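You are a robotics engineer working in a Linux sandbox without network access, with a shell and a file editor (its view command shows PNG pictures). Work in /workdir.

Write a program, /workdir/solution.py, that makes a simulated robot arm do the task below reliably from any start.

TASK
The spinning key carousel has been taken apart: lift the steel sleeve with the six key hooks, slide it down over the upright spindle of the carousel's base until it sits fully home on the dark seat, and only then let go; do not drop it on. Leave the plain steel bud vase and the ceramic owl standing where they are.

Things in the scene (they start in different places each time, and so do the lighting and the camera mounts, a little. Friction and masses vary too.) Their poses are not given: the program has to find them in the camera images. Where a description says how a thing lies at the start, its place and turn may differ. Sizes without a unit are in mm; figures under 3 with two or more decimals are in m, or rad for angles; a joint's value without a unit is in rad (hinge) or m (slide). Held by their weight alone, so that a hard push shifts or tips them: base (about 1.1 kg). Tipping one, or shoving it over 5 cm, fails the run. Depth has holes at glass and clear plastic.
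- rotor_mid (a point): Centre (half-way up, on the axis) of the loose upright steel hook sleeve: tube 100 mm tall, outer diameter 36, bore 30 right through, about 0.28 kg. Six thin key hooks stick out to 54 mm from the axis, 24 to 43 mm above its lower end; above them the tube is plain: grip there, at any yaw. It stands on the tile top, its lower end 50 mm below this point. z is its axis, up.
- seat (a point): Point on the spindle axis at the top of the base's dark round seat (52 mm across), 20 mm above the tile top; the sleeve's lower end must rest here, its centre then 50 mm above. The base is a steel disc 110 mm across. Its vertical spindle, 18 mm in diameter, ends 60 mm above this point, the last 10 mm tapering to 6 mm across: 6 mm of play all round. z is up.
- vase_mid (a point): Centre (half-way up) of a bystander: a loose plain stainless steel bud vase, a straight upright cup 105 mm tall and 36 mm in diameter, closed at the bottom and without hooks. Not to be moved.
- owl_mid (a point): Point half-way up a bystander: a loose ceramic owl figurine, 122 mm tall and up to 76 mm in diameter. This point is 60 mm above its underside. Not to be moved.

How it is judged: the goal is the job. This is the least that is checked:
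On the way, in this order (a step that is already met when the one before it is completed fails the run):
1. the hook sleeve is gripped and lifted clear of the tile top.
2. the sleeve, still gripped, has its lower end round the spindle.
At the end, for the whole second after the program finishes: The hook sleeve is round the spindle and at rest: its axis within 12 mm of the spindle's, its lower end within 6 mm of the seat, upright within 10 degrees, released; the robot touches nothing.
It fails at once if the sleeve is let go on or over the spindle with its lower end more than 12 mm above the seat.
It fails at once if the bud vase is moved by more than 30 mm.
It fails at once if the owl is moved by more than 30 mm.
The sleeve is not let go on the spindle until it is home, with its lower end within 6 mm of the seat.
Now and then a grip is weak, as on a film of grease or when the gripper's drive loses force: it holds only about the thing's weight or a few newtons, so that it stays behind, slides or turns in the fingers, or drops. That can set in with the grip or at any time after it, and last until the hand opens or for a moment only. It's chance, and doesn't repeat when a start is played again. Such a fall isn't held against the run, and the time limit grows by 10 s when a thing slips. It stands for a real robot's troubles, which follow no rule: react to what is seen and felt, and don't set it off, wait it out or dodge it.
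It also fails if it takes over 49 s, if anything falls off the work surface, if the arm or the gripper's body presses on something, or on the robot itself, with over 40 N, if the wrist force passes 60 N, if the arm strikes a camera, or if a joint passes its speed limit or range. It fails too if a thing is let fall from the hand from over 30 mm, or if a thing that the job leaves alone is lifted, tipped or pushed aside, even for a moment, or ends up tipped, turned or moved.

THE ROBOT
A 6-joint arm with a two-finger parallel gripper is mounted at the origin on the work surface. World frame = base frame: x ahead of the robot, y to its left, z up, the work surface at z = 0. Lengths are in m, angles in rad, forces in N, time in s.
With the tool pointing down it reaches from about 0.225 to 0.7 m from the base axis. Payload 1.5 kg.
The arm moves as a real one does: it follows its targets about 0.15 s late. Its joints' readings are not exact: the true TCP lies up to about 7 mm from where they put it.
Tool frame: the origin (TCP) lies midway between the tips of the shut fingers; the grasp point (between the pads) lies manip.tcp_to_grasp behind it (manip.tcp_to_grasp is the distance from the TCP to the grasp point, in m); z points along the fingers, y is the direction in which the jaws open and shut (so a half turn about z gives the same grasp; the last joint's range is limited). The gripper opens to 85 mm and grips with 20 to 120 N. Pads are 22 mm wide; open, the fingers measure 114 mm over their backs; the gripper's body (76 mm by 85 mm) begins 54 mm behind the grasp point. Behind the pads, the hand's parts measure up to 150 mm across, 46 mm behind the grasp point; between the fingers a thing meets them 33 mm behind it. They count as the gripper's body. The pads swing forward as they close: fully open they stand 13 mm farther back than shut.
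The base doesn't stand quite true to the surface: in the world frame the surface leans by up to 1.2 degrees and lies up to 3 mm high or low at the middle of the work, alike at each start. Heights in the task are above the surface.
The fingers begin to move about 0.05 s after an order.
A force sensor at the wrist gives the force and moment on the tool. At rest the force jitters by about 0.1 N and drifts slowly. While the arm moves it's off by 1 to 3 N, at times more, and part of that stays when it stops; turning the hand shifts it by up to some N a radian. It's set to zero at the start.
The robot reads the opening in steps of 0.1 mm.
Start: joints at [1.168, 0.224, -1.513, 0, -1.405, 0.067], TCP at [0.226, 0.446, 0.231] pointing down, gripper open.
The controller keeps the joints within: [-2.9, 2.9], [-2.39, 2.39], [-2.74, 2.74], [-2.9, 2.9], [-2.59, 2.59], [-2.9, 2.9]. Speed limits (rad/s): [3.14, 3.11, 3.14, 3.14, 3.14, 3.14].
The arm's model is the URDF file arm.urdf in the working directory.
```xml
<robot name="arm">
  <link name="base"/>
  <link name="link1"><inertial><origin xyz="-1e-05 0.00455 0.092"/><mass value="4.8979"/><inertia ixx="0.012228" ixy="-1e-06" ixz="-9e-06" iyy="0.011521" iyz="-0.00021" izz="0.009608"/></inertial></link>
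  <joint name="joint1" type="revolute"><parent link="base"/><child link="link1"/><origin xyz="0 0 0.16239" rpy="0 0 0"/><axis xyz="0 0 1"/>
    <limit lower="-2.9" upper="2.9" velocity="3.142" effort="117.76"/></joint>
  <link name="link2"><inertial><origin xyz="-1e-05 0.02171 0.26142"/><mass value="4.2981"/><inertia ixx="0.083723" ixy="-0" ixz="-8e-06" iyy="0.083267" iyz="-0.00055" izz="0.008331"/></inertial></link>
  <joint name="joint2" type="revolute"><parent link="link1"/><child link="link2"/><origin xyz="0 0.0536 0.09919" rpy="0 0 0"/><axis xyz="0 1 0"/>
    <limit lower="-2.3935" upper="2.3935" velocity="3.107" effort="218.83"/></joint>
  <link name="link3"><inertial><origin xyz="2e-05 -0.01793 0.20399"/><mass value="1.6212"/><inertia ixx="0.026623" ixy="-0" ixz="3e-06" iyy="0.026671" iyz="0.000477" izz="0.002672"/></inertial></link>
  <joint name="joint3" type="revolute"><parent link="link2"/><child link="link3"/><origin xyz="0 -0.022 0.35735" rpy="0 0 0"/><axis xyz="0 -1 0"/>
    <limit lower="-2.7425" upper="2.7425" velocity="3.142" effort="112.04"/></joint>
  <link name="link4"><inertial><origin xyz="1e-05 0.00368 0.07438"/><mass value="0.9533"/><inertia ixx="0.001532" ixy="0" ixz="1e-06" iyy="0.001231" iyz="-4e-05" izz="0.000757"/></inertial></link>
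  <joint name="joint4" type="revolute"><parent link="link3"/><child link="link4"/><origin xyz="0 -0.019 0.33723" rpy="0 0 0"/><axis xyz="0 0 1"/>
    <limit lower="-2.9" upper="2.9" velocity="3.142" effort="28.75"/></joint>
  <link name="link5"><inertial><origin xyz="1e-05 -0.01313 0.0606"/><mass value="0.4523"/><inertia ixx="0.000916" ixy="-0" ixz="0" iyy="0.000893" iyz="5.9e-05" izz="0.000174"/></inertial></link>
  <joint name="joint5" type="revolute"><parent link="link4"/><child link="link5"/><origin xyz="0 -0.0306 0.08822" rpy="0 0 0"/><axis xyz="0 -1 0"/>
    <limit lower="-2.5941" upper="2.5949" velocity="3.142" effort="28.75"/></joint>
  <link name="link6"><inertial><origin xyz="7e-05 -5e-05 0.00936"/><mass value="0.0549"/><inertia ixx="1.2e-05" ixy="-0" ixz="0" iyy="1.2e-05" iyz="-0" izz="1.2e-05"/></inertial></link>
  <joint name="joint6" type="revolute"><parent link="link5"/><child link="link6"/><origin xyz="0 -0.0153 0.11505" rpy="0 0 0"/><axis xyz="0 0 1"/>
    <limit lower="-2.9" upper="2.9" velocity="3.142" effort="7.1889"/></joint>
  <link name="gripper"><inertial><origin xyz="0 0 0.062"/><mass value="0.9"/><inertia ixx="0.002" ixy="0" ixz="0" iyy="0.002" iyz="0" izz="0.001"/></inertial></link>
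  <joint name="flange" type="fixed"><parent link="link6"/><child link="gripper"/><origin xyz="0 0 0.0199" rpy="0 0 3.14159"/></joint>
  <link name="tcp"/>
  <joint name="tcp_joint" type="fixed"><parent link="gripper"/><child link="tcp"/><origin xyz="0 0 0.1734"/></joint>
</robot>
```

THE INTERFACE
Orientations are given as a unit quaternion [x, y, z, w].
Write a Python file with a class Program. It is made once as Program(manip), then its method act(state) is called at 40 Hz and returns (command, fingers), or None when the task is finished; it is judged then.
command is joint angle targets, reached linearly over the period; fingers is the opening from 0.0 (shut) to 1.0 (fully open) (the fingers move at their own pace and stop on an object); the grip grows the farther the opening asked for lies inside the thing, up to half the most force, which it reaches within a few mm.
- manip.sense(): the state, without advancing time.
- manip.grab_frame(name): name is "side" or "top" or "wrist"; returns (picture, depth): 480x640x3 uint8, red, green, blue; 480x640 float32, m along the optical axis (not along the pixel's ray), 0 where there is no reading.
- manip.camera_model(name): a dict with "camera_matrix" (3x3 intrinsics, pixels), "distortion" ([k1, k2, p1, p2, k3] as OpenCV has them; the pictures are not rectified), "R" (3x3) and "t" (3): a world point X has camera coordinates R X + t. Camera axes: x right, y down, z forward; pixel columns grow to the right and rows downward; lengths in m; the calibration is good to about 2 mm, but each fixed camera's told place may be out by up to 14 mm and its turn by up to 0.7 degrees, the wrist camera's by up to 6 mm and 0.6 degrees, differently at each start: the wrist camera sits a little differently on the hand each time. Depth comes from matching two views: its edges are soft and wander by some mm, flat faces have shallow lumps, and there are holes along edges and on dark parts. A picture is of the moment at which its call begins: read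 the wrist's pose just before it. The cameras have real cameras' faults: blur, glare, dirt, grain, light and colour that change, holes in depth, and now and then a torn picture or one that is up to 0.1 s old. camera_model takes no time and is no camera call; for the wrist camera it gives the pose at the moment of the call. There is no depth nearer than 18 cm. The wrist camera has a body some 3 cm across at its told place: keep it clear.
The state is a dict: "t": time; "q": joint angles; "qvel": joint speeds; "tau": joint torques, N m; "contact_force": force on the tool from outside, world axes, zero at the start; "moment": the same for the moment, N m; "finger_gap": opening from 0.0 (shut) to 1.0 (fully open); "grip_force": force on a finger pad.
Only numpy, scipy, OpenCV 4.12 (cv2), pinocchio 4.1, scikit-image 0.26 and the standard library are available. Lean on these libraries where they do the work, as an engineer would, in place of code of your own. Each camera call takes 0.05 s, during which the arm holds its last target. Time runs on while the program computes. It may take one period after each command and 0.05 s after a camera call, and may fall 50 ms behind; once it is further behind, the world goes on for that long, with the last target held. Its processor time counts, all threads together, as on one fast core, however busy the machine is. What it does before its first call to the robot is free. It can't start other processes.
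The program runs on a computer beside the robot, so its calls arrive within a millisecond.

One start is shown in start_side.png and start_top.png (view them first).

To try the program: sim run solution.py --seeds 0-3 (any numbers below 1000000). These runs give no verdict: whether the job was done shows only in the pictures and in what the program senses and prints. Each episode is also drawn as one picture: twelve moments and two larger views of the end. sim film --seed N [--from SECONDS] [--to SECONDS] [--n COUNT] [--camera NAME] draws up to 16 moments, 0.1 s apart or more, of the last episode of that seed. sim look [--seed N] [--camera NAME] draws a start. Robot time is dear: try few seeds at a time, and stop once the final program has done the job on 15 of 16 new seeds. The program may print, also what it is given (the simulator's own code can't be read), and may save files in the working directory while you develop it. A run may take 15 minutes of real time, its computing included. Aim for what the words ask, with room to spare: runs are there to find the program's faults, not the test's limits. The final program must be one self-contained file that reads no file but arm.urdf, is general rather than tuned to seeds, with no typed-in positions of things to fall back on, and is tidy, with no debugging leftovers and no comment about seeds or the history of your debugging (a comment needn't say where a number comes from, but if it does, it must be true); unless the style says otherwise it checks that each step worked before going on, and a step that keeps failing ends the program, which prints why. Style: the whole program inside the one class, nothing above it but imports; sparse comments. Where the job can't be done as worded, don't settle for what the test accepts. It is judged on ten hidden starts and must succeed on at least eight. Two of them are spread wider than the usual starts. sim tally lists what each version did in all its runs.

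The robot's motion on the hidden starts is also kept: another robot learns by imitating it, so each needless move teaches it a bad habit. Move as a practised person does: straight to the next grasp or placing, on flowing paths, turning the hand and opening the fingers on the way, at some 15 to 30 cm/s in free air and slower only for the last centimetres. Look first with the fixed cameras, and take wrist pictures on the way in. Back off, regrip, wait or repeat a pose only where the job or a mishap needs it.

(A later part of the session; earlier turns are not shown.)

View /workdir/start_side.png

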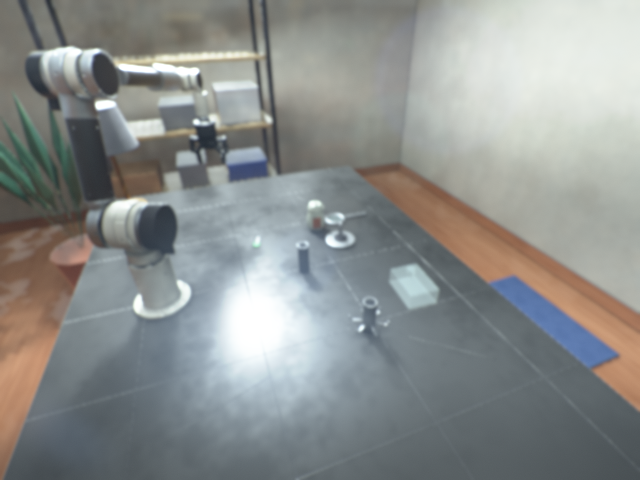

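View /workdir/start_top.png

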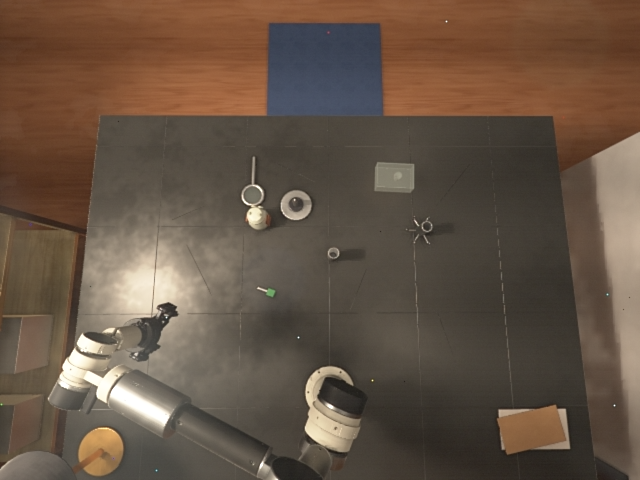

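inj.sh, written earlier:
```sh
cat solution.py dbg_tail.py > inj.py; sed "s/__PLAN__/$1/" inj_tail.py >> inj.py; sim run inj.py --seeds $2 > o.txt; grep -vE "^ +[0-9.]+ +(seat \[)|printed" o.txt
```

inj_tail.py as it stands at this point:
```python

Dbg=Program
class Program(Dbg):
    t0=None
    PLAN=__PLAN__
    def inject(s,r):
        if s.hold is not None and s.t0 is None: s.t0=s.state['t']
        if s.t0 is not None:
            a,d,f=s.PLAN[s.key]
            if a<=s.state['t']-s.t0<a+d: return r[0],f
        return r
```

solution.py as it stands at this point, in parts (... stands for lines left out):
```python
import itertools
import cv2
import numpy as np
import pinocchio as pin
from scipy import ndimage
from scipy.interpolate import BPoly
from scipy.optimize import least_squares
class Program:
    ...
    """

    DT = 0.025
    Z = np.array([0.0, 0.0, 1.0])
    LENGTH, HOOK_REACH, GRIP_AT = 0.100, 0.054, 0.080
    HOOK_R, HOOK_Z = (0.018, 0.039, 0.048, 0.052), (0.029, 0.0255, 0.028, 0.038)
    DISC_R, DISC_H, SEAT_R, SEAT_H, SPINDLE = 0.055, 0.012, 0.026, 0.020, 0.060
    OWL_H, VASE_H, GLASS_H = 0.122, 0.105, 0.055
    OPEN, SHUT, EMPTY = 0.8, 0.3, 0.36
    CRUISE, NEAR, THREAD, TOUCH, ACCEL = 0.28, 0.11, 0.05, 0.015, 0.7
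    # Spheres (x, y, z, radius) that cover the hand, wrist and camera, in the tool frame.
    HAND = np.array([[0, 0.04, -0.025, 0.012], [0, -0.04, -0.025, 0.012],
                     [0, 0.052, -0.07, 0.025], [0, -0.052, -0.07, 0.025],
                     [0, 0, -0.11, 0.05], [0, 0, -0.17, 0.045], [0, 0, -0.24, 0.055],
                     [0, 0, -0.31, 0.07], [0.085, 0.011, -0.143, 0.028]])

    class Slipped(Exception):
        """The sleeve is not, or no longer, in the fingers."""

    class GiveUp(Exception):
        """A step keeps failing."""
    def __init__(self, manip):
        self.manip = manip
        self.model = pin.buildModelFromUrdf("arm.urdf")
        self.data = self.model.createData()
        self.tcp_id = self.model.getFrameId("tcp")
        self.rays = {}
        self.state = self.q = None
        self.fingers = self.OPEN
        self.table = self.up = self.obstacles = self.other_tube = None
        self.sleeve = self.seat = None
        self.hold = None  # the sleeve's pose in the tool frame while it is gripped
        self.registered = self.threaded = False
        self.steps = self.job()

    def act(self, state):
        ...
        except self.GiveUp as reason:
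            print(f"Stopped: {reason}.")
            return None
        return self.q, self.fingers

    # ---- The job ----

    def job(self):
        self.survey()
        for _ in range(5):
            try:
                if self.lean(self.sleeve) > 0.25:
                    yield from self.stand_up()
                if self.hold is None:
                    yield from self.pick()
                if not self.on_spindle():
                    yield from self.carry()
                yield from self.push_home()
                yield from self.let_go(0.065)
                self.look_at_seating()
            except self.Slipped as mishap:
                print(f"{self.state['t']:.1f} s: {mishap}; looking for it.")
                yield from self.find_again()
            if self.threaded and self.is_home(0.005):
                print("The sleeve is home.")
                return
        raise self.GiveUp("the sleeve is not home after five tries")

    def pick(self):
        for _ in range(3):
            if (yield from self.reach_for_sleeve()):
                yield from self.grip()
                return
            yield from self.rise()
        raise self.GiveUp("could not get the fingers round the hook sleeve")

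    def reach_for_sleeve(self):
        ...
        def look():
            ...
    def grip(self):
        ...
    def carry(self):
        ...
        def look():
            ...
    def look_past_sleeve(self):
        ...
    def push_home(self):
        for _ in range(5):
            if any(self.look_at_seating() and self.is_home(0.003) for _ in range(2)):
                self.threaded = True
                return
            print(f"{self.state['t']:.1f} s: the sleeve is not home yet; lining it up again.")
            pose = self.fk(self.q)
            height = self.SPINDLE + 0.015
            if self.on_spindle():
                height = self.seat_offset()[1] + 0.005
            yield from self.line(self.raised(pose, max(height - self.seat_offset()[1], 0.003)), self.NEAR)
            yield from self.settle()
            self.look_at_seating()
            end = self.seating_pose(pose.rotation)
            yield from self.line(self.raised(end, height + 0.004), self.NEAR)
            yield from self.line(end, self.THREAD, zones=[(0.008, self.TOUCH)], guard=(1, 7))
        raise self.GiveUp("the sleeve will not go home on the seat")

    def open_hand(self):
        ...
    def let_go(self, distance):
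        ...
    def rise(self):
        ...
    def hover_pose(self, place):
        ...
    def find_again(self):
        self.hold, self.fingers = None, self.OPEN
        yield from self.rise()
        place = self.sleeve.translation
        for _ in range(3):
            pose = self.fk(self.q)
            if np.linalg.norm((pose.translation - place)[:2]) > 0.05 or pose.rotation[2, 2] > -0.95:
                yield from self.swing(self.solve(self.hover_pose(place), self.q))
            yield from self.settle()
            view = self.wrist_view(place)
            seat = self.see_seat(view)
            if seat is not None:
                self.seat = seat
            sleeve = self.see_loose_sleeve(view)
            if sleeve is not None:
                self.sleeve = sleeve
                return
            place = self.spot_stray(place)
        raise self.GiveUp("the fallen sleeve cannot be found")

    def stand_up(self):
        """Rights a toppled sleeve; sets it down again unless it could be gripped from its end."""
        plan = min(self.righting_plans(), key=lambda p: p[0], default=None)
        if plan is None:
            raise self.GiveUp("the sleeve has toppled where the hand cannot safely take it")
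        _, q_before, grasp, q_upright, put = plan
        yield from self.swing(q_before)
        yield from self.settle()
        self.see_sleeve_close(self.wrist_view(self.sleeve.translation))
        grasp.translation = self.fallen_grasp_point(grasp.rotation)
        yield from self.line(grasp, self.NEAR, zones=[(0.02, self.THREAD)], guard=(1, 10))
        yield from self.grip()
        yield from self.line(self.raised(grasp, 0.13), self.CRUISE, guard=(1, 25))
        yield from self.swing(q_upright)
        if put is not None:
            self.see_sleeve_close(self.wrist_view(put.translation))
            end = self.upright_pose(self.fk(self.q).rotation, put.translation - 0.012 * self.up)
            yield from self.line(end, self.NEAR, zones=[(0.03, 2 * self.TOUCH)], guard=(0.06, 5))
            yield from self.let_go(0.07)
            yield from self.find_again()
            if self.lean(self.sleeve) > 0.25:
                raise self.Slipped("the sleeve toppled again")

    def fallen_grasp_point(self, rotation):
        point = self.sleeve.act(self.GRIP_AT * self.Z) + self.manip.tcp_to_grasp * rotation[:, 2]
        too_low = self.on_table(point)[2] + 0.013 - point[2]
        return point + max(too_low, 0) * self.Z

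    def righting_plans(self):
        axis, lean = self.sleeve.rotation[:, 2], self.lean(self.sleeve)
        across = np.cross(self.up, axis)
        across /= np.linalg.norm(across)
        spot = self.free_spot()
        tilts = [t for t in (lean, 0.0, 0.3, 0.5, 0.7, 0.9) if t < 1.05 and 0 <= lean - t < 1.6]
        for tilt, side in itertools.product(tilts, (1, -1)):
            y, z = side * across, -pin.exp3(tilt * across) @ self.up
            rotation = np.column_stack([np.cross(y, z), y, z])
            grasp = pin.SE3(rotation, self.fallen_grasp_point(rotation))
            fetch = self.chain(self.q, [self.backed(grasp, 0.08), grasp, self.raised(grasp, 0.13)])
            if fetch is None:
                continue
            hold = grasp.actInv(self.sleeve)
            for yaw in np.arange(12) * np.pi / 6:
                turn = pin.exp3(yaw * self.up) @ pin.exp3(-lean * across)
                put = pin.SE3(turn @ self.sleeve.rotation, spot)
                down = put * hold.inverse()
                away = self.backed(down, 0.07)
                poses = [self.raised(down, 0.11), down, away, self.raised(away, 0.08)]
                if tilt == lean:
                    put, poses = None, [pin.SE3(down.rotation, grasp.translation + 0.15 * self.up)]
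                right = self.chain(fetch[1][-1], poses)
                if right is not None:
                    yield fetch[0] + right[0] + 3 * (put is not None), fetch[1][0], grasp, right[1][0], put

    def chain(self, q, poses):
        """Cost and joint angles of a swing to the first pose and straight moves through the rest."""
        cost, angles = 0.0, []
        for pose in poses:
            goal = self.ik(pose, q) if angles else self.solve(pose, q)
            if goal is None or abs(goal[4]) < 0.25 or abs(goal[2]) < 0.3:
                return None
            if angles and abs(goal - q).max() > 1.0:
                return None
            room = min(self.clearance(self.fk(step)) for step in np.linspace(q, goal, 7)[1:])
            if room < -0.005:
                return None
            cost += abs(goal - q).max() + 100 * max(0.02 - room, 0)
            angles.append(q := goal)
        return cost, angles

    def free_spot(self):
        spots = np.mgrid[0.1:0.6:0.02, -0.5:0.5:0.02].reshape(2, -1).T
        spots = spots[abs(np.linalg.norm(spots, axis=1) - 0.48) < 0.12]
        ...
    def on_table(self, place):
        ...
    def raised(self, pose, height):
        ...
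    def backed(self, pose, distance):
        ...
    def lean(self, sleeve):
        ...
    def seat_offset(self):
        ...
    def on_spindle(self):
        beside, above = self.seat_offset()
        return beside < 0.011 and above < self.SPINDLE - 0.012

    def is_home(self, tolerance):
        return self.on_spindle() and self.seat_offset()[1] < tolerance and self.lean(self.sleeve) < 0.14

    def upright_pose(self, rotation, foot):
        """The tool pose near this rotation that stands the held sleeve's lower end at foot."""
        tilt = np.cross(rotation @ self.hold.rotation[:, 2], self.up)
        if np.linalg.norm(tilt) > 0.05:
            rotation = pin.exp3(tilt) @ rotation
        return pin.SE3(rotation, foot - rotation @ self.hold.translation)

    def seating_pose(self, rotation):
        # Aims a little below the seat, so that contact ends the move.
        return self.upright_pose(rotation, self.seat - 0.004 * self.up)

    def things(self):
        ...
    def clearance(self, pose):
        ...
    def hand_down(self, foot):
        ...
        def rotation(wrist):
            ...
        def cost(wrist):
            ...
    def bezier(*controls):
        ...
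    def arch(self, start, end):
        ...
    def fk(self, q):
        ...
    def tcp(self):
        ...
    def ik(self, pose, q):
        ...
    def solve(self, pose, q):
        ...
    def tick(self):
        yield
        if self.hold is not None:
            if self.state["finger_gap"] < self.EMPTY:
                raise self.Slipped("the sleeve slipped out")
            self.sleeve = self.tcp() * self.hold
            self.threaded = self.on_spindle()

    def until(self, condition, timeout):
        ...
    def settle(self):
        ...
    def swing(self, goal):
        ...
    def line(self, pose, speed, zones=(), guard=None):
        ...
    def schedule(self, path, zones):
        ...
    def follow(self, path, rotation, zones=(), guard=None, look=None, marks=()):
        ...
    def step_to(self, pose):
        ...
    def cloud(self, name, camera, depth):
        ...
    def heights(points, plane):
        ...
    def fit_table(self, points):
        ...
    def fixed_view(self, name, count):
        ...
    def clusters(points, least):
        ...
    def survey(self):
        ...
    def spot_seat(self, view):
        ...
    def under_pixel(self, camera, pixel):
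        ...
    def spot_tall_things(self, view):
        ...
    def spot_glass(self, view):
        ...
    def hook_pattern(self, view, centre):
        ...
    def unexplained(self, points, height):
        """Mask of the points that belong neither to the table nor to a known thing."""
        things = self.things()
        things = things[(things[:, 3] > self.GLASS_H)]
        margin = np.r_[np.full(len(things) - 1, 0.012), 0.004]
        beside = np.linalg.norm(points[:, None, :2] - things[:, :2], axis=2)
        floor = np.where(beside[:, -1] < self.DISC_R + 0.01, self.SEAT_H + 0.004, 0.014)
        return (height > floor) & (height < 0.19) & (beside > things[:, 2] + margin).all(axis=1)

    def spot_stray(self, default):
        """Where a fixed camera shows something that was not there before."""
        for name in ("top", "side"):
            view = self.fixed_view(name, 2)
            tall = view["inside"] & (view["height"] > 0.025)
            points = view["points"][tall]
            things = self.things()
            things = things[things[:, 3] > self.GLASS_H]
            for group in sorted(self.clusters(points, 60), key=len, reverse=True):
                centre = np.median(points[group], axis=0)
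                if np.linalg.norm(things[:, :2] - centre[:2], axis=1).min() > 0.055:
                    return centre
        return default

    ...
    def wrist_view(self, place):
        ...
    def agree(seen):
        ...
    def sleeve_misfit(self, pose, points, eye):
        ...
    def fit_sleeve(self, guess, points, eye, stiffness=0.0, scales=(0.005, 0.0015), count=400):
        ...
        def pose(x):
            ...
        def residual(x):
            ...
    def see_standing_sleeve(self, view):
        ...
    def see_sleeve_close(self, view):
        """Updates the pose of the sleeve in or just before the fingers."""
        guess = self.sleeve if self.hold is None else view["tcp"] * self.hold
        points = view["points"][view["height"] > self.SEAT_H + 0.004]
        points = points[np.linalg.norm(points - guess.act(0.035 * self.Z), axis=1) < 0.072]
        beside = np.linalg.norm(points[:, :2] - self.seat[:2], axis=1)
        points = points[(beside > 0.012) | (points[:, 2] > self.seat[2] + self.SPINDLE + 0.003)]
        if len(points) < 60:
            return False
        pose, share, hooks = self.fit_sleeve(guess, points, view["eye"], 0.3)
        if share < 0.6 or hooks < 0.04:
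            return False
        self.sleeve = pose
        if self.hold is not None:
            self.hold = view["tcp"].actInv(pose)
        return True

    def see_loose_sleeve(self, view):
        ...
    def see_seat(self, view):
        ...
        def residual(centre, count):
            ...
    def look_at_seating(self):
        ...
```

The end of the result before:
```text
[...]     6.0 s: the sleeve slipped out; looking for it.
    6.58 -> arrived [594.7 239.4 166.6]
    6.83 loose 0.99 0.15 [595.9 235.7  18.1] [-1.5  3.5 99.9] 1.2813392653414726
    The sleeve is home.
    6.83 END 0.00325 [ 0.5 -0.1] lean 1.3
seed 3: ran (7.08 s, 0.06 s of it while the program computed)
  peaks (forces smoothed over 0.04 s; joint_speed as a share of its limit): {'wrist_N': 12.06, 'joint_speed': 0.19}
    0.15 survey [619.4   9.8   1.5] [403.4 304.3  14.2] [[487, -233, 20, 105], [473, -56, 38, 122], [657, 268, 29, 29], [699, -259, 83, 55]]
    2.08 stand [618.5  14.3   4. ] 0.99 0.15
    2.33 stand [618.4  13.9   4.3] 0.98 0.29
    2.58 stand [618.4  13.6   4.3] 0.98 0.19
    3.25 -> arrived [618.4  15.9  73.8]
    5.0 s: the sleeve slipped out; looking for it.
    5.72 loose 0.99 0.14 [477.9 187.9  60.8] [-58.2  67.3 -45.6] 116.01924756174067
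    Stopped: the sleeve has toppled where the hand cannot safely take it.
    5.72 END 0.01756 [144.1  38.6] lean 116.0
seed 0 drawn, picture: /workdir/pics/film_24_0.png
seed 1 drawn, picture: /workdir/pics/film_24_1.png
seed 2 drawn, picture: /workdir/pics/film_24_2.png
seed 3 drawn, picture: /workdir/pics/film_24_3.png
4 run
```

```bash
cd /workdir; cat > ed.py <<'E'
s=open('solution.py').read()
def rep(a,b):
    global s
    assert s.count(a)==1,(s.count(a),a); s=s.replace(a,b)
def block(a,b,new):
    global s
    i=s.index(a); j=s.index(b,i); s=s[:i]+new+s[j:]
def save(): open('solution.py','w').write(s)
E
cat > e1.py <<'E'
from ed import *
rep("self.registered = self.threaded = False","self.registered = False")
rep("                self.threaded = True\n","")
rep("            self.threaded = self.on_spindle()\n","")
block("    def job(self):","    def pick(self):",'''    def job(self):
        self.survey()
        for _ in range(4):
            try:
                yield from self.stand_up()
                if self.hold is None:
                    yield from self.pick()
                if not self.on_spindle():
                    yield from self.carry()
                yield from self.push_home()
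                yield from self.let_go(0.065)
                if any(self.look_at_seating() and self.is_home(0.005) for _ in range(3)):
                    print("The sleeve is home.")
                    return
                print("The released sleeve is not seen on the seat; looking for it.")
            except self.Slipped as mishap:
                print(f"{self.state['t']:.1f} s: {mishap}; looking for it.")
            yield from self.find_again()
        raise self.GiveUp("the sleeve is not home after four tries")

''')
block("    def stand_up(self):","    def chain(self",'''    def stand_up(self):
        """Rights the sleeve if it has toppled; it ends up standing or upright in the hand."""
        for attempt in itertools.count():
            if self.hold is not None or self.lean(self.sleeve) < 0.25:
                return
            plan = self.plan_righting() if attempt < 3 else None
            if plan is None:
                raise self.GiveUp("the sleeve has toppled and cannot safely be stood up")
            yield from self.turn_over(*plan[1:])

    def turn_over(self, q_before, grasp, q_turned, put):
        yield from self.swing(q_before)
        yield from self.settle()
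        self.see_sleeve_close(self.wrist_view(self.sleeve.translation))
        grasp = self.low_grasp(self.sleeve, grasp.rotation)
        yield from self.line(grasp, self.NEAR, zones=[(0.025, self.THREAD)], guard=(1, 8))
        yield from self.grip()
        yield from self.line(self.raised(grasp, 0.13), self.CRUISE, guard=(0.11, 25))
        yield from self.swing(q_turned)
        if put is not None:
            self.see_sleeve_close(self.wrist_view(put.translation))
            end = self.placing_pose(self.fk(self.q).rotation, put.translation - 0.015 * self.up,
                                    put.rotation[:, 2])
            yield from self.line(end, self.CRUISE, zones=[(0.035, 2 * self.TOUCH)], guard=(0.03, 5))
            yield from self.let_go(0.07)
            yield from self.find_again()

    def low_grasp(self, sleeve, rotation):
        point = sleeve.act(self.GRIP_AT * self.Z) + self.manip.tcp_to_grasp * rotation[:, 2]
        too_low = self.on_table(point)[2] + 0.012 - point[2]
        return pin.SE3(rotation, point + max(too_low, 0) * self.Z)

    def plan_righting(self):
        """The cheapest way to stand the sleeve up, or else to lay it where that can be done."""
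        spot = self.free_spot()
        plans = list(self.transfers(self.sleeve, spot, 0.0))
        if plans:
            return min(plans, key=lambda plan: plan[0])
        plans = sorted(self.transfers(self.sleeve, spot, self.lean(self.sleeve)), key=lambda plan: plan[0])
        return next((plan for plan in plans[:30] if any(self.transfers(plan[-1], spot, 0.0))), None)

    def transfers(self, sleeve, spot, new_lean):
        """Yields the cost and turn_over's arguments for each way to put the sleeve at spot."""
        lean = self.lean(sleeve)
        across = np.cross(self.up, sleeve.rotation[:, 2]) / np.sin(lean)
        rests = np.array([[0.018, 0], [0.018, self.LENGTH], [0.045, 0.033]])  # rims, a pair of hooks
        foot = spot + (rests @ [np.sin(new_lean), -np.cos(new_lean)]).max() * self.up
        for tilt, side in itertools.product((lean, -0.25, 0.0, 0.25, 0.5, 0.7, 0.9), (1, -1)):
            if tilt > 1.05 or not 0 <= lean - tilt < (2.1 if new_lean else 1.6):
                continue
            y, z = side * across, -pin.exp3(tilt * across) @ self.up
            grasp = self.low_grasp(sleeve, np.column_stack([np.cross(y, z), y, z]))
            fetch = self.chain(self.q, [self.backed(grasp, 0.08), grasp, self.raised(grasp, 0.13)])
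            if fetch is None:
                continue
            for yaw in np.arange(12) * np.pi / 6:
                turn = pin.exp3(yaw * self.up) @ pin.exp3((new_lean - lean) * across)
                put = pin.SE3(turn @ sleeve.rotation, foot)
                down = put * sleeve.actInv(grasp)
                away = self.backed(down, 0.07)
                poses = [self.raised(down, 0.11), down, away, self.raised(away, 0.08)]
                if tilt == lean and not new_lean:  # gripped from its end: no need to set it down
                    put, poses = None, [pin.SE3(down.rotation, grasp.translation + 0.15 * self.up)]
                bring = self.chain(fetch[1][-1], poses)
                if bring is not None:
                    yield fetch[0] + bring[0] + 3 * (put is not None), fetch[1][0], grasp, bring[1][0], put

''')
block("    def upright_pose(","        if np.linalg.norm(tilt)",'''    def placing_pose(self, rotation, foot, axis):
        """The tool pose near this rotation that gives the held sleeve this lower end and axis."""
        tilt = np.cross(rotation @ self.hold.rotation[:, 2], axis)
''')
rep("self.upright_pose(rotation, self.seat - 0.004 * self.up)","self.placing_pose(rotation, self.seat - 0.004 * self.up, self.up)")
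rep('''        if len(points) < 60:
            return False
''','''        if len(points) < 60:
            if self.hold is not None and self.state["grip_force"] < 1:
                raise self.Slipped("the sleeve is gone from the fingers")
            return False
''')
save()
E
python3 e1.py
cat > t1.py <<'E'
import numpy as np,pickle,glob,time,pinocchio as pin,collections
from solution import Program
class M:
    tcp_to_grasp=.0187
    def __init__(s,p): s.p=p;s.i=0
    def camera_model(s,n): return s.p[s.i][2]
    def sense(s): return s.p[s.i][1]
    def grab_frame(s,n): s.i+=1;return s.p[s.i-1][3:]
if __name__=='__main__':
  rng=np.random.default_rng(0);C=collections.Counter();T=[]
  for f in sorted(glob.glob('d/r*.pkl'))[:12]:
    log,pics=pickle.load(open(f,'rb'));p=Program(M(pics));p.q=log[0][0]['q'];p.survey();S=p.sleeve.translation.copy()
    for k in range(12):
        xy=S+(p.seat-S)*rng.random()+rng.normal(0,.025,3);lean=rng.choice([.87,2.03]);h=rng.random()*6.28
        R=pin.exp3(lean*np.array([np.cos(h),np.sin(h),0]));o=p.on_table(xy-.04*R[:,2])+[0,0,.014 if lean<1 else .06]
        p.sleeve=pin.SE3(R,o);th=np.delete(p.things(),-2,0)
        if (np.linalg.norm(th[:,:2]-xy[:2],axis=1)-th[:,2]).min()<.06: continue
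        p.q=log[0][0]['q'];p.q=p.solve(p.hover_pose(xy),p.q);t=time.time();r=p.plan_righting();T.append(time.time()-t)
        key='none' if r is None else 'direct' if r[-1] is None else 'stand' if p.lean(r[-1])<.1 else 'lay'
        C[lean,key]+=1
        if key=='stand' and k<3: print(lean,r[0].round(1),r[1].round(1),r[3].round(1))
  print(C,np.mean(T),max(T))
E
OMP_NUM_THREADS=1 python3 t1.py
```

```text
0.87 5.6 [ 0.2  0.8 -1.  -0.2 -1.5 -0.8] [ 0.6  0.9 -1.1 -0.9 -1.8 -0.9]
2.03 7.8 [ 0.1  0.2 -2.1  0.9 -0.4  1.7] [ 0.8  1.1 -1.  -1.1 -2.   2.3]
0.87 5.5 [ 0.5  0.9 -0.9 -0.2 -1.8 -0.5] [ 0.1  0.2 -1.7  0.3 -1.  -1.1]
2.03 7.6 [ 0.6  0.9 -0.9 -0.2 -1.8 -0.3] [ 1.   0.8 -1.6 -1.1 -1.9  2.5]
2.03 11.9 [ 0.5  0.6 -2.  -1.3 -1.   2.4] [-0.2  0.2 -2.   1.6 -0.7  1. ]
0.87 5.6 [ 0.4  0.7 -1.   0.1 -1.6  0.4] [ 0.7  0.1 -2.  -0.7 -1.   1.6]
2.03 6.8 [ 0.8  0.7 -1.5 -0.7 -1.3 -0.9] [-0.1  1.  -1.   1.  -2.  -2.2]
0.87 6.0 [ 0.5  0.9 -0.9  0.1 -1.8  0.3] [ 0.6 -0.1 -2.1 -0.4 -1.   1.2]
2.03 7.6 [ 0.7  0.2 -2.3 -1.1 -0.8 -1.1] [ 0.4  0.2 -2.3  0.6  0.7 -0.4]
2.03 8.9 [-0.3  0.8 -1.1  0.6 -1.5  1. ] [ 0.5  0.1 -2.5  0.6  0.8 -0.4]
2.03 8.9 [ 0.3  0.9 -1.  -0.4 -1.6 -0.8] [-0.7  0.5 -2.   1.8 -1.3 -2.5]
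0.87 4.8 [ 0.6  0.1 -1.9 -0.  -1.1  0.3] [ 0.2  0.6 -1.3  0.7 -1.8  0.9]
2.03 7.8 [-0.   0.5 -1.6  0.4 -1.4  0.8] [ 0.9  0.9 -1.5 -0.9 -2.1  2.6]
Counter({(np.float64(2.03), 'stand'): 37, (np.float64(0.87), 'direct'): 22, (np.float64(0.87), 'stand'): 21, (np.float64(2.03), 'lay'): 15, (np.float64(2.03), 'none'): 2}) 0.19152390342397788 0.4146716594696045
```

```bash
cd /workdir; cat > e2.py <<'E'
from ed import *
rep("if goal is None or abs(goal[4]) < 0.25 or abs(goal[2]) < 0.3:\n                return None","if goal is None or not (0.25 < abs(goal[4]) < 2.15 and 0.3 < abs(goal[2]) < 2.35):\n                return None  # wrist or elbow too straight or too folded")
save()
E
python3 e2.py; OMP_NUM_THREADS=1 python3 t1.py | tail -1
sh inj.sh "{'0.01756':(.9,.3,.46),'0.02198':(1.2,.3,.46),'-0.00346':(.9,.3,.46),'0.01585':(1.0,.3,.45)}" 3,5,6,7 | grep -v "stand \["
```

```text
Counter({(np.float64(2.03), 'stand'): 32, (np.float64(0.87), 'stand'): 22, (np.float64(0.87), 'direct'): 21, (np.float64(2.03), 'lay'): 20, (np.float64(2.03), 'none'): 2}) 0.19292942764832802 0.5682868957519531
seed 3: ran (30.97 s, 0.4 s of it while the program computed)
  peaks (forces smoothed over 0.04 s; joint_speed as a share of its limit): {'wrist_N': 15.75, 'joint_speed': 0.48}
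    0.15 survey [619.4   9.8   1.5] [403.4 304.3  14.2] [[487, -233, 20, 105], [473, -56, 38, 122], [657, 268, 29, 29], [699, -259, 83, 55]]
    3.30 -> arrived [618.3  16.1  73.8]
    5.0 s: the sleeve slipped out; looking for it.
    5.75 loose 0.99 0.11 [475.5 189.4  60.7] [-52.3  71.8 -45.9] 116.13769301804228
    7.47 close True 0.99 0.14 [474.9 189.8  60.4] [140.3  38.4]
    8.60 -> arrived [432.4 247.6  15.8]
    9.78 -> arrived [432.6 247.  128.1]
    10.30 close False  [ 72.5  -0.1 -48.3] [-51.7   0.2  24.8] [155. 156.]
    11.75 -> contact [492.8 252.7  10.8]
    12.55 -> arrived [492.7 252.   71.8]
    13.50 -> arrived [493.7 256.6 170.4]
    14.25 loose 0.99 0.11 [499.8 177.7  61.2] [ -7.3  88.7 -45.6] 115.71602184465071
    15.64 close True 1.00 0.10 [498.3 181.5  59.2] [160.9  37.8]
    16.77 -> arrived [492.8 241.4  15. ]
    17.94 -> arrived [493.2 239.4 133.1]
    19.47 close False  [71.5 -0.2 17.2] [-51.3   0.4 -25.5] [158.6  77.3]
    21.02 -> contact [490.6 194.8  69.6]
    21.82 -> arrived [524.3 149.1  97.8]
    22.69 -> arrived [527.  144.9 172.7]
    23.94 loose 0.97 0.15 [501.8 182.5   0.8] [ -2.    1.8 100. ] 1.2043490238865373
    25.04 -> arrived [500.1 184.6  70.2]
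    26.19 close True 1.00 0.54 [ 0.3 -0.3 62. ] [  0.1   0.8 -57.3] [129.8  85.3]
    26.19    seat None
    26.44 close True 0.98 0.53 [ 0.4 -0.1 61.9] [  0.1   1.  -57.3] [ 72.5 111.7]
    26.44    seat None
    26.64 close True 0.98 0.51 [ 0.3 -0.1 62.1] [ -0.2   0.9 -57.3] [ 28.1 110.1]
    26.77 close True 0.99 0.51 [ 0.2 -0.2 62. ] [  0.2   0.8 -57.3] [11.7 99.3]
    28.54 -> contact [404.  315.1  80.5]
    28.59 close True 0.98 0.52 [ 0.3 -0.3 62.1] [  0.2   0.7 -57.3] [ 1.4 -0.2]
    29.37 -> arrived [404.5 315.  135.4]
    29.62 close True 0.99 0.13 [404.8 313.   18.7] [ 0.2 -0.2]
    The sleeve is home.
    29.62 END 0.01756 [ 0.2 -0.2] lean 0.9
seed 5: ran (23.11 s, 0.18 s of it while the program computed)
  peaks (forces smoothed over 0.04 s; joint_speed as a share of its limit): {'wrist_N': 15.14, 'joint_speed': 0.5}
    0.15 survey [426.3 308.2 -14.8] [ 407.7 -153.4   12.7] [[458, -2, 20, 105], [643, 51, 38, 122], [702, 208, 30, 30], [744, -307, 84, 55]]
    2.10 -> arrived [431.3 303.9  61. ]
    4.0 s: the sleeve slipped out; looking for it.
    4.50 loose 0.93 0.07 [417.7  23.   56.3] [  4.  -90.7 -41.9] 115.74705957084423
    7.50 close True 0.84 0.07 [415.   29.4  57.1] [191.7  39.9]
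    8.68 -> arrived [416.2 -35.   13.1]
    9.85 -> arrived [413.8 -28.2 128.3]
    11.57 close False  [77.1  1.7  1.7] [-55.4  -1.5 -14.4] [242.   84.5]
    12.75 -> contact [379.1  63.7  80.6]
    13.55 -> arrived [377.7 125.5  94.9]
    14.43 -> arrived [376.2 133.9 165.6]
    15.57 loose 0.99 0.18 [380.9  75.4  -5.2] [ -2.    1.7 100. ] 0.9784479798134953
    16.68 -> arrived [379.7  77.4  65.2]
    18.38 close True 0.99 0.52 [ 0.4  2.5 61.4] [ -0.4   0.1 -57.3] [132.2 129.3]
    18.60 close True 0.98 0.52 [ 0.1  2.6 61.3] [  0.2  -0.1 -57.3] [ 75.  124.5]
    18.77 close True 0.99 0.52 [ 0.4  2.5 61.4] [  0.    0.1 -57.3] [ 31.8 111.7]
    18.93 close True 0.99 0.53 [ 0.1  2.5 61.3] [  0.2  -0.2 -57.3] [ 8.4 95.5]
    20.65 -> contact [ 415.2 -158.6   81.4]
    20.70 close True 0.99 0.51 [ 0.3  2.4 61.5] [ -0.4   0.  -57.3] [0.8 0.1]
    21.48 -> arrived [ 413.8 -158.5  136. ]
    21.75 close True 0.98 0.12 [ 415.8 -162.4   20. ] [1.  0.1]
    The sleeve is home.
    21.75 END 0.02198 [1.  0.1] lean 0.5
seed 6: stopped at 11.47 s: the arm or the gripper's body pressed on something with over 40 N (arm wrist1 on table_c0) (11.47 s, 0.22 s of it while the program computed)
  peaks (forces smoothed over 0.04 s; joint_speed as a share of its limit): {'wrist_N': 10.48, 'joint_speed': 0.48}
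    0.22 survey [645.5 196.4  -3.2] [625.7 -83.2  23.8] [[460, -228, 20, 105], [492, -54, 38, 122], [677, 287, 31, 31], [691, -236, 84, 55]]
    2.97 -> arrived [656.1 191.5  71.9]
    4.4 s: the sleeve is gone from the fingers; looking for it.
    4.85 loose 0.99 0.07 [650.9  30.7  53.3] [  -0.3 -100.    -1.6] 92.37034186592189
    6.32 close True 0.99 0.16 [648.9   3.7  61.3] [95.6 37.1]
    7.57 -> arrived [672.1 -65.8  27.8]
    8.72 -> arrived [673.8 -65.1 144.4]
    10.04 close False  [-76.5  24.6 -21.7] [ 54.5 -17.5   2.1] [179.6  95.5]
seed 7: ran (19.44 s, 0.19 s of it while the program computed)
  peaks (forces smoothed over 0.04 s; joint_speed as a share of its limit): {'wrist_N': 15.8, 'joint_speed': 0.48}
    0.15 survey [414.4 240.2  -8.7] [700.9  57.7  17.8] [[460, 55, 20, 105], [519, -263, 38, 122], [643, 237, 30, 30], [726, -235, 86, 55]]
    2.20 -> arrived [415.5 238.1  67.1]
    3.9 s: the sleeve is gone from the fingers; looking for it.
    4.35 loose 0.99 0.10 [559.7 134.2  12.4] [ 48.  -51.6  71. ] 45.970259816407335
    5.49 close True 0.97 0.21 [563.1 133.2  11.1] [163.3  -8.3]
    6.62 -> arrived [595.9  97.3  57.5]
    7.79 -> arrived [593.  101.1 173.8]
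    8.57 close True 0.98 0.66 [-23.3  -0.1  58.9] [ 16.5  -0.2 -54.9] [163.2  87.7]
    10.09 -> contact [563.4 117.1  63.8]
    10.89 -> arrived [549.1 129.7 121. ]
    11.64 -> arrived [548.4 135.  174.2]
    12.49 loose 0.97 0.16 [562.8 118.6  -0.1] [ -2.1   2.2 100. ] 0.5810615921646131
    13.59 -> arrived [561.4 120.8  68.3]
    14.74 close True 0.98 0.44 [ 1.2 -0.7 61.4] [ -0.1   0.  -57.3] [122.1  94.3]
    14.99 close True 0.99 0.46 [ 0.8 -0.7 61.3] [  0.3   0.1 -57.3] [ 68.3 120. ]
    15.19 close True 1.00 0.45 [ 1.  -0.4 61.5] [ -0.1  -0.2 -57.3] [ 22.8 112.2]
    15.32 close True 0.97 0.44 [ 1.  -0.8 61.4] [  0.2   0.3 -57.3] [ 6.4 97.8]
    17.07 -> contact [704.5  54.1  83.9]
    17.12 close True 0.99 0.44 [ 1.  -0.4 61.4] [  0.3   0.1 -57.3] [0.5 0.1]
    17.89 -> arrived [703.9  53.9 138.8]
    18.14 close True 1.00 0.15 [705.3  52.5  22.6] [0.7 0.2]
    The sleeve is home.
    18.14 END 0.01585 [0.7 0.2] lean 0.4
seed 3 drawn, picture: /workdir/pics/film_28_3.png
seed 5 drawn, picture: /workdir/pics/film_28_5.png
seed 6 drawn, picture: /workdir/pics/film_28_6.png
seed 7 drawn, picture: /workdir/pics/film_28_7.png
4 run
```

```bash
cd /workdir; sim film --seed 6 --from 4 --to 11.4 --n 16 --camera wrist; sim film --seed 5 --from 3.4 --to 14 --n 16 --camera wrist
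```

View /workdir/pics/film_28_6.png

View /workdir/pics/film_28_5.png

```text
picture: /workdir/pics/part_0_6.png
picture: /workdir/pics/part_1_5.png
```

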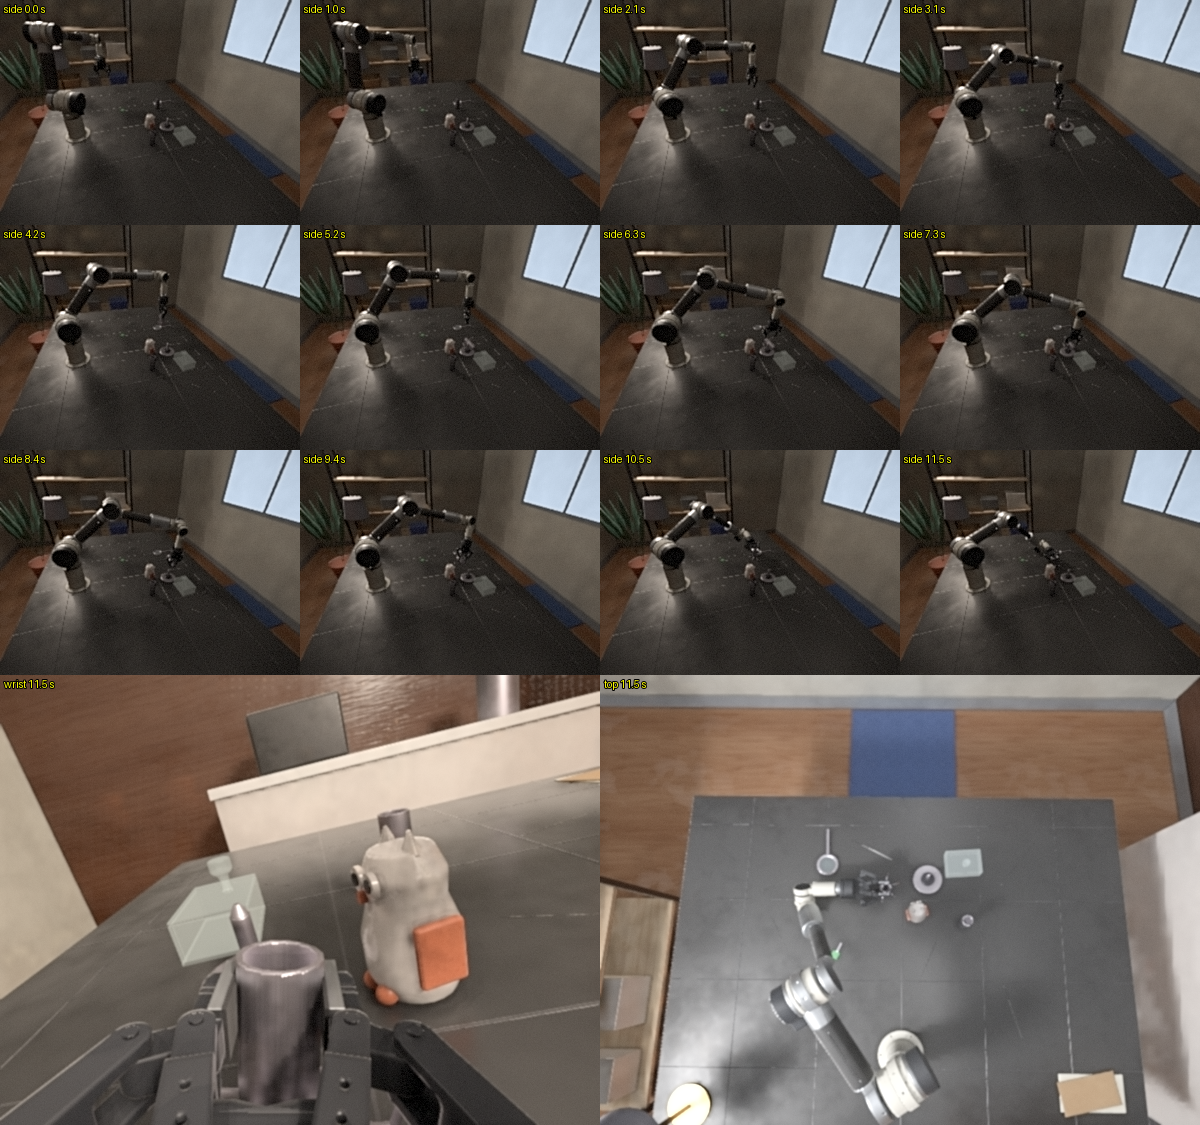

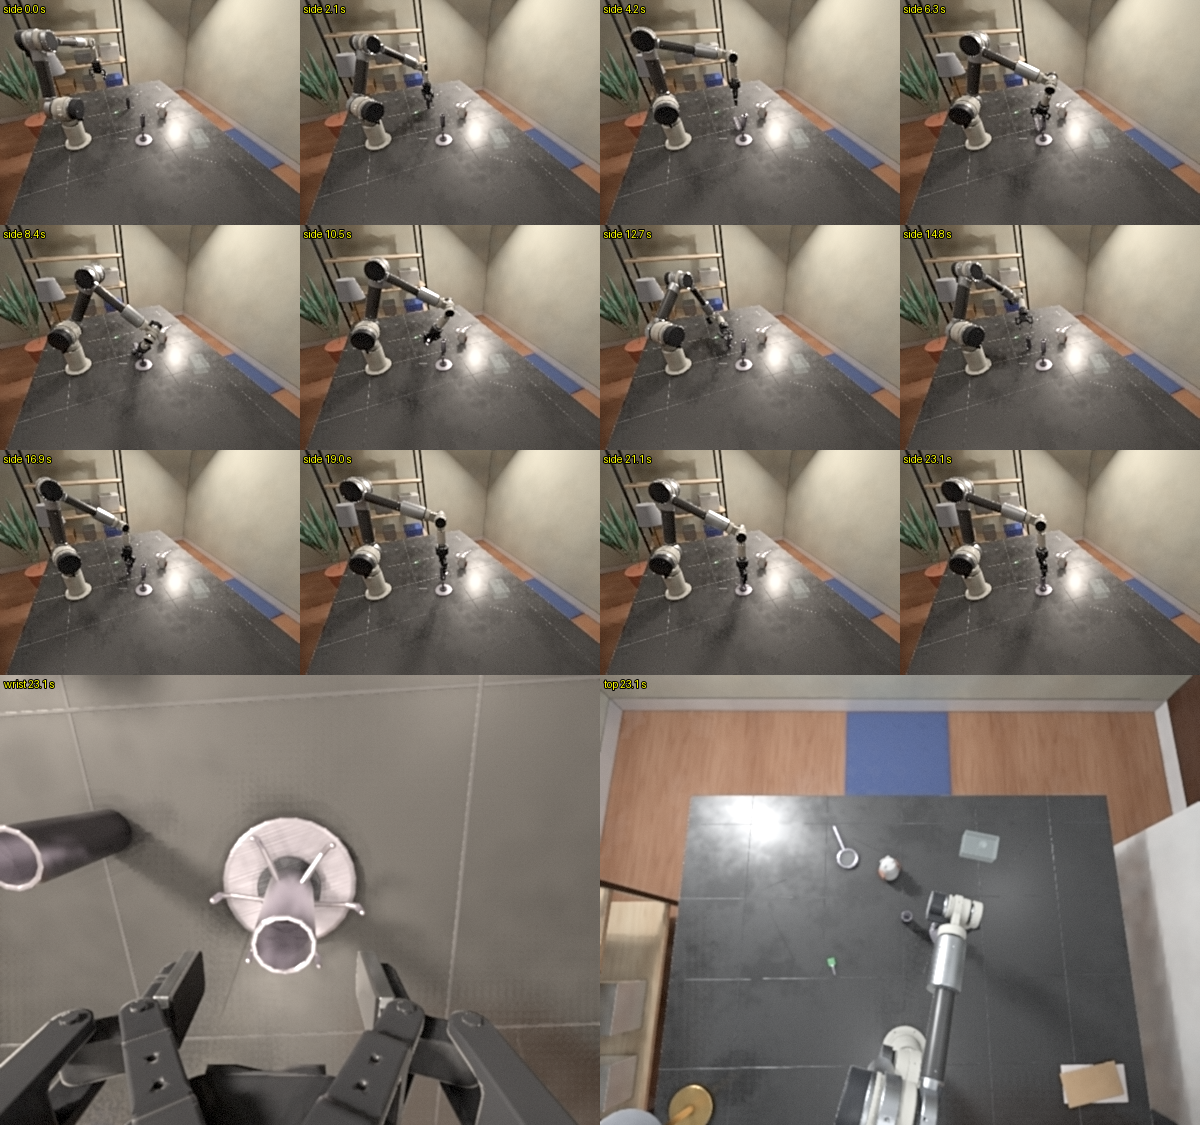

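```bash
cd /workdir; cat > e3.py <<'E'
from ed import *
rep("[0, 0, -0.31, 0.07]","[0, 0, -0.31, 0.11]")
rep("0.122, 0.105, 0.055","0.122, 0.105, 0.075")
rep('''            view = self.wrist_view(place)
            seat = self.see_seat(view)
            if seat is not None:
                self.seat = seat
            sleeve = self.see_loose_sleeve(view)
            if sleeve is not None:
                self.sleeve = sleeve
                return
            place = self.spot_stray(place)
        raise self.GiveUp("the fallen sleeve cannot be found")
''','''            if (yield from self.see_it_rest(place)):
                return
            place = self.spot_stray(self.sleeve.translation)
        raise self.GiveUp("the fallen sleeve cannot be found")

    def see_it_rest(self, place):
        """Looks until two pictures show the loose sleeve in the same pose."""
        before, misses = None, 0
        for _ in range(8):
            view = self.wrist_view(place)
            seat = self.see_seat(view)
            if seat is not None:
                self.seat = seat
            sleeve = self.see_loose_sleeve(view)
            if sleeve is not None:
                self.sleeve = sleeve
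                ends = np.r_[sleeve.translation, sleeve.act(self.LENGTH * self.Z)]
                if before is not None and abs(ends - before).max() < 0.004:
                    return True
                before = ends
            elif (misses := misses + 1) == 3:
                break
            for _ in range(4):
                yield from self.tick()
        return False
''')
rep('''        grasp = self.low_grasp(self.sleeve, grasp.rotation)
''','''        if abs(self.sleeve.rotation[:, 2] @ grasp.rotation[:, 1]) > 0.15:
            return  # it has rolled since the plan was made
        grasp = self.low_grasp(self.sleeve, grasp.rotation)
''')
rep("things = things[(things[:, 3] > self.GLASS_H)]","things = things[things[:, 3] > self.GLASS_H]")
save()
E
python3 e3.py; OMP_NUM_THREADS=1 python3 t1.py | tail -1
cat >> inj_tail.py <<'E'
    carried=False
    def carry(s):
        yield from super().carry(); s.carried=True
    def see_seat(s,v):
        r=super().see_seat(v)
        if r is not None and not s.carried: r=r+{'-0.01550':[.016,0,0],'0.03578':[0,0,-.02]}.get(s.key,[0,0,0])
        return r
    def hook_pattern(s,v,c): return super().hook_pattern(v,c)*(-1 if s.key=='-0.00444' else 1)
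E
sed -i 's/s.PLAN\[s.key\]/s.PLAN.get(s.key,(99,0,0))/' inj_tail.py
sh inj.sh "{'-0.00346':(.9,.3,.46)}" 6,8,9,10 | grep -v "stand \["
```

```text
Counter({(np.float64(2.03), 'lay'): 28, (np.float64(2.03), 'stand'): 24, (np.float64(0.87), 'stand'): 22, (np.float64(0.87), 'direct'): 21, (np.float64(2.03), 'none'): 2}) 0.21667921420225164 0.5782778263092041
seed 6: ran (33.93 s, 0.68 s of it while the program computed)
  peaks (forces smoothed over 0.04 s; joint_speed as a share of its limit): {'wrist_N': 15.11, 'joint_speed': 0.48}
    0.15 survey [645.5 196.4  -3.2] [625.7 -83.2  23.8] [[460, -228, 20, 105], [492, -54, 38, 122], [677, 287, 31, 31], [691, -236, 84, 75]]
    2.90 -> arrived [656.2 191.7  71.8]
    4.4 s: the sleeve is gone from the fingers; looking for it.
    4.82 loose 0.99 0.08 [650.7  28.9  57. ] [ -1.9 -99.3 -11.3] 97.9480668999466
    5.03 loose 0.99 0.12 [645.7   3.   61.6] [ 38.9 -88.4 -26.1] 106.49380385273525
    5.18 loose 0.98 0.12 [648.5  -5.   65.2] [ 57.1 -70.3 -42.3] 116.28227620777592
    5.42 loose 1.00 0.13 [648.4  -4.9  65.6] [ 57.5 -69.9 -42.6] 116.42958341800512
    6.74 close True 0.99 0.09 [647.2  -4.2  65.2] [88.1 40.7]
    7.89 -> arrived [690.8 -58.   24.4]
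    9.07 -> arrived [690.1 -55.7 142. ]
    10.69 close False  [-76.6  -0.  -27.8] [56.1  0.3 11.8] [158.8 152.1]
    12.14 -> contact [603.4 123.5  19. ]
    12.97 -> arrived [609.  136.4  77.2]
    13.92 -> arrived [609.6 144.  175.5]
    14.91 loose 1.00 0.12 [587.   51.3  63.8] [ 27.4  84.8 -45.3] 115.61702176880664
    15.06 loose 1.00 0.11 [587.1  51.3  63.8] [ 27.2  84.8 -45.4] 115.70414522705815
    16.38 close True 0.99 0.09 [588.6  55.4  64.6] [155.8  41.1]
    17.50 -> arrived [607.1 114.3  19.2]
    18.68 -> arrived [605.6 112.8 136.5]
    21.85 close False  [-76.2   0.4   2.6] [ 55.6  -0.4 -14. ] [164.8  94. ]
    23.48 -> contact [583.9  45.8  75.7]
    24.27 -> arrived [571.2 106.2  89.7]
    25.18 -> arrived [568.9 115.  176.4]
    26.57 loose 0.99 0.15 [581.9  53.9   3.5] [ -0.6   2.8 100. ] 0.2521625703111699
    26.73 loose 0.99 0.17 [581.2  54.4   3.7] [  0.2   2.4 100. ] 0.3086539539081986
    27.82 -> arrived [581.8  56.2  73.4]
    29.18 close True 0.99 0.50 [ 0.3  2.2 61.4] [  0.7   0.4 -57.3] [116.8 127.6]
    29.45 close True 0.99 0.49 [ 0.1  2.1 61.4] [  0.6   0.5 -57.3] [ 51.5 137.4]
    29.62 close True 1.00 0.51 [ 0.1  2.2 61.3] [  0.9   0.4 -57.3] [ 19.3 120.2]
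    29.75 close True 0.98 0.50 [ 0.2  2.2 61.6] [  0.4   0.5 -57.3] [  4.3 102.2]
    31.48 -> contact [630.8 -89.8  88.5]
    31.52 close True 0.98 0.49 [ 0.4  2.3 61.4] [  0.6   0.3 -57.3] [0.9 0.2]
    32.30 -> arrived [630.3 -89.9 143.8]
    32.55 close True 0.99 0.14 [629.5 -89.8  26.9] [0.8 0.2]
    The sleeve is home.
    32.55 END -0.00346 [0.8 0.2] lean 0.3
seed 8: ran (9.9 s)
  peaks (forces smoothed over 0.04 s; joint_speed as a share of its limit): {'wrist_N': 18.33, 'joint_speed': 0.17}
    0.15 survey [524.9 278.3   2.9] [519.   99.7  26. ] [[479, -255, 20, 105], [419, 34, 38, 122], [645, 279, 29, 29], [757, -293, 83, 75]]
    2.40 -> arrived [522.5 282.1  69.8]
    3.60 close True 0.99 0.48 [ 0.6 -0.3 63.2] [  0.2  -0.4 -57.3] [132.7  95.5]
    3.85 close True 0.99 0.52 [ 0.7 -0.5 63.3] [  0.5  -0.2 -57.3] [ 68.5 116.1]
    4.03 close True 0.98 0.46 [ 0.7 -0.3 63.3] [  0.1  -0.3 -57.3] [ 27.3 110.4]
    4.17 close True 0.99 0.47 [ 0.8 -0.6 63.3] [  0.5  -0.1 -57.3] [ 7.1 95.9]
    4.55 -> contact [536.4 105.7 144.3]
    4.60 close True 0.98 0.48 [-0.6 -0.7 63.1] [  1.3  -0.2 -57.3] [15.6 58.6]
    4.65 close True 0.99 0.51 [-1.4 -0.5 63.1] [  1.5  -0.3 -57.3] [15.6 58.3]
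    4.5 s: the sleeve is not home yet; lining it up again.
    4.97 -> arrived [533.4 104.7 148.1]
    5.25 close True 0.98 0.48 [ 0.5 -0.4 63.2] [  0.5  -0.2 -57.3] [15.9 73.4]
    5.58 -> arrived [526.  103.7 163.1]
    7.53 -> contact [519.8 105.9  85.2]
    7.58 close True 0.97 0.50 [ 0.3 -0.7 63.2] [  0.5  -0.3 -57.3] [ 1.  -0.2]
    8.35 -> arrived [519.3 105.6 140. ]
    8.60 close True 0.99 0.13 [521.2 105.   22. ] [ 1.2 -0.5]
    The sleeve is home.
    8.60 END -0.01550 [ 1.2 -0.5] lean 0.5
seed 9: ran (7.67 s, 0.05 s of it while the program computed)
  peaks (forces smoothed over 0.04 s; joint_speed as a share of its limit): {'wrist_N': 43.05, 'joint_speed': 0.21}
    0.15 survey [428.7 190.7  -3.1] [529.7  48.9  19.7] [[510, -187, 20, 105], [645, 23, 38, 122], [659, 274, 30, 30], [736, -276, 83, 75]]
    2.40 -> arrived [419.2 180.2  69.5]
    3.60 close True 0.99 0.37 [-1.2  3.5 62.3] [ -0.6   0.1 -57.3] [124.8  94.3]
    3.85 close True 0.99 0.38 [-1.   3.6 62.4] [ -0.6   0.  -57.3] [ 63.  131.3]
    4.03 close True 1.00 0.38 [-1.1  3.2 62.4] [ -0.9  -0.1 -57.3] [ 26.2 115.1]
    4.15 close True 0.98 0.37 [-1.   3.4 62.4] [ -0.9   0.1 -57.3] [ 8.8 99.6]
    5.30 -> contact [518.7  39.1  84.5]
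    5.35 close True 0.98 0.40 [-1.3  3.3 62.4] [ -0.6  -0.1 -57.3] [ 1.4 -0.3]
    6.12 -> arrived [517.8  38.8 139.8]
    6.38 close True 0.99 0.15 [517.4  33.5  22.5] [ 1.2 -0.1]
    The sleeve is home.
    6.38 END 0.03578 [ 1.2 -0.1] lean 1.2
seed 10: ran (11.02 s, 0.05 s of it while the program computed)
  peaks (forces smoothed over 0.04 s; joint_speed as a share of its limit): {'wrist_N': 12.44, 'joint_speed': 0.22}
    0.15 survey [467.3 -11.1  -1.6] [472.  249.4  16.5] [[560, -42, 20, 105], [522, -225, 38, 122], [667, 302, 30, 30], [694, -242, 85, 75]]
    1.90 stand None 1.00 0.00
    2.15 stand None 1.00 0.00
    2.38 stand None 1.00 0.00
    2.42 stand None 0.99 0.00
    2.48 stand None 1.00 0.00
    2.52 stand None 0.99 0.00
    2.58 stand None 0.99 0.00
    2.58 -> blind [461.7  -3.7 148.7]
    No hooks on this tube; trying the other one.
    3.00 -> arrived [465.1  -4.2 168.4]
    4.42 -> arrived [560.9 -40.7  69.3]
    6.40 close True 0.99 0.51 [ 0.1 -2.9 62.1] [ -0.7   0.  -57.3] [127.2 142.3]
    6.62 close True 0.99 0.51 [ 0.5 -2.7 62.1] [ -0.8  -0.1 -57.3] [ 65.1 138.4]
    6.80 close True 0.99 0.50 [ 0.3 -2.5 62.1] [ -0.8  -0.1 -57.3] [ 26.9 121.4]
    6.92 close True 0.99 0.50 [ 0.2 -2.6 62. ] [ -0.7  -0.2 -57.3] [  9.3 103.8]
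    8.65 -> contact [473.2 245.3  76.3]
    8.70 close True 0.99 0.50 [-0.1 -2.7 62.2] [ -0.6  -0.1 -57.3] [0.6 0. ]
    9.47 -> arrived [472.7 244.9 131.3]
    9.72 close True 0.99 0.14 [473.4 247.6  14. ] [ 1.2 -0. ]
    The sleeve is home.
    9.72 END -0.00444 [ 1.2 -0. ] lean 0.9
seed 6 drawn, picture: /workdir/pics/film_32_6.png
seed 8 drawn, picture: /workdir/pics/film_32_8.png
seed 9 drawn, picture: /workdir/pics/film_32_9.png
seed 10 drawn, picture: /workdir/pics/film_32_10.png
4 run
```

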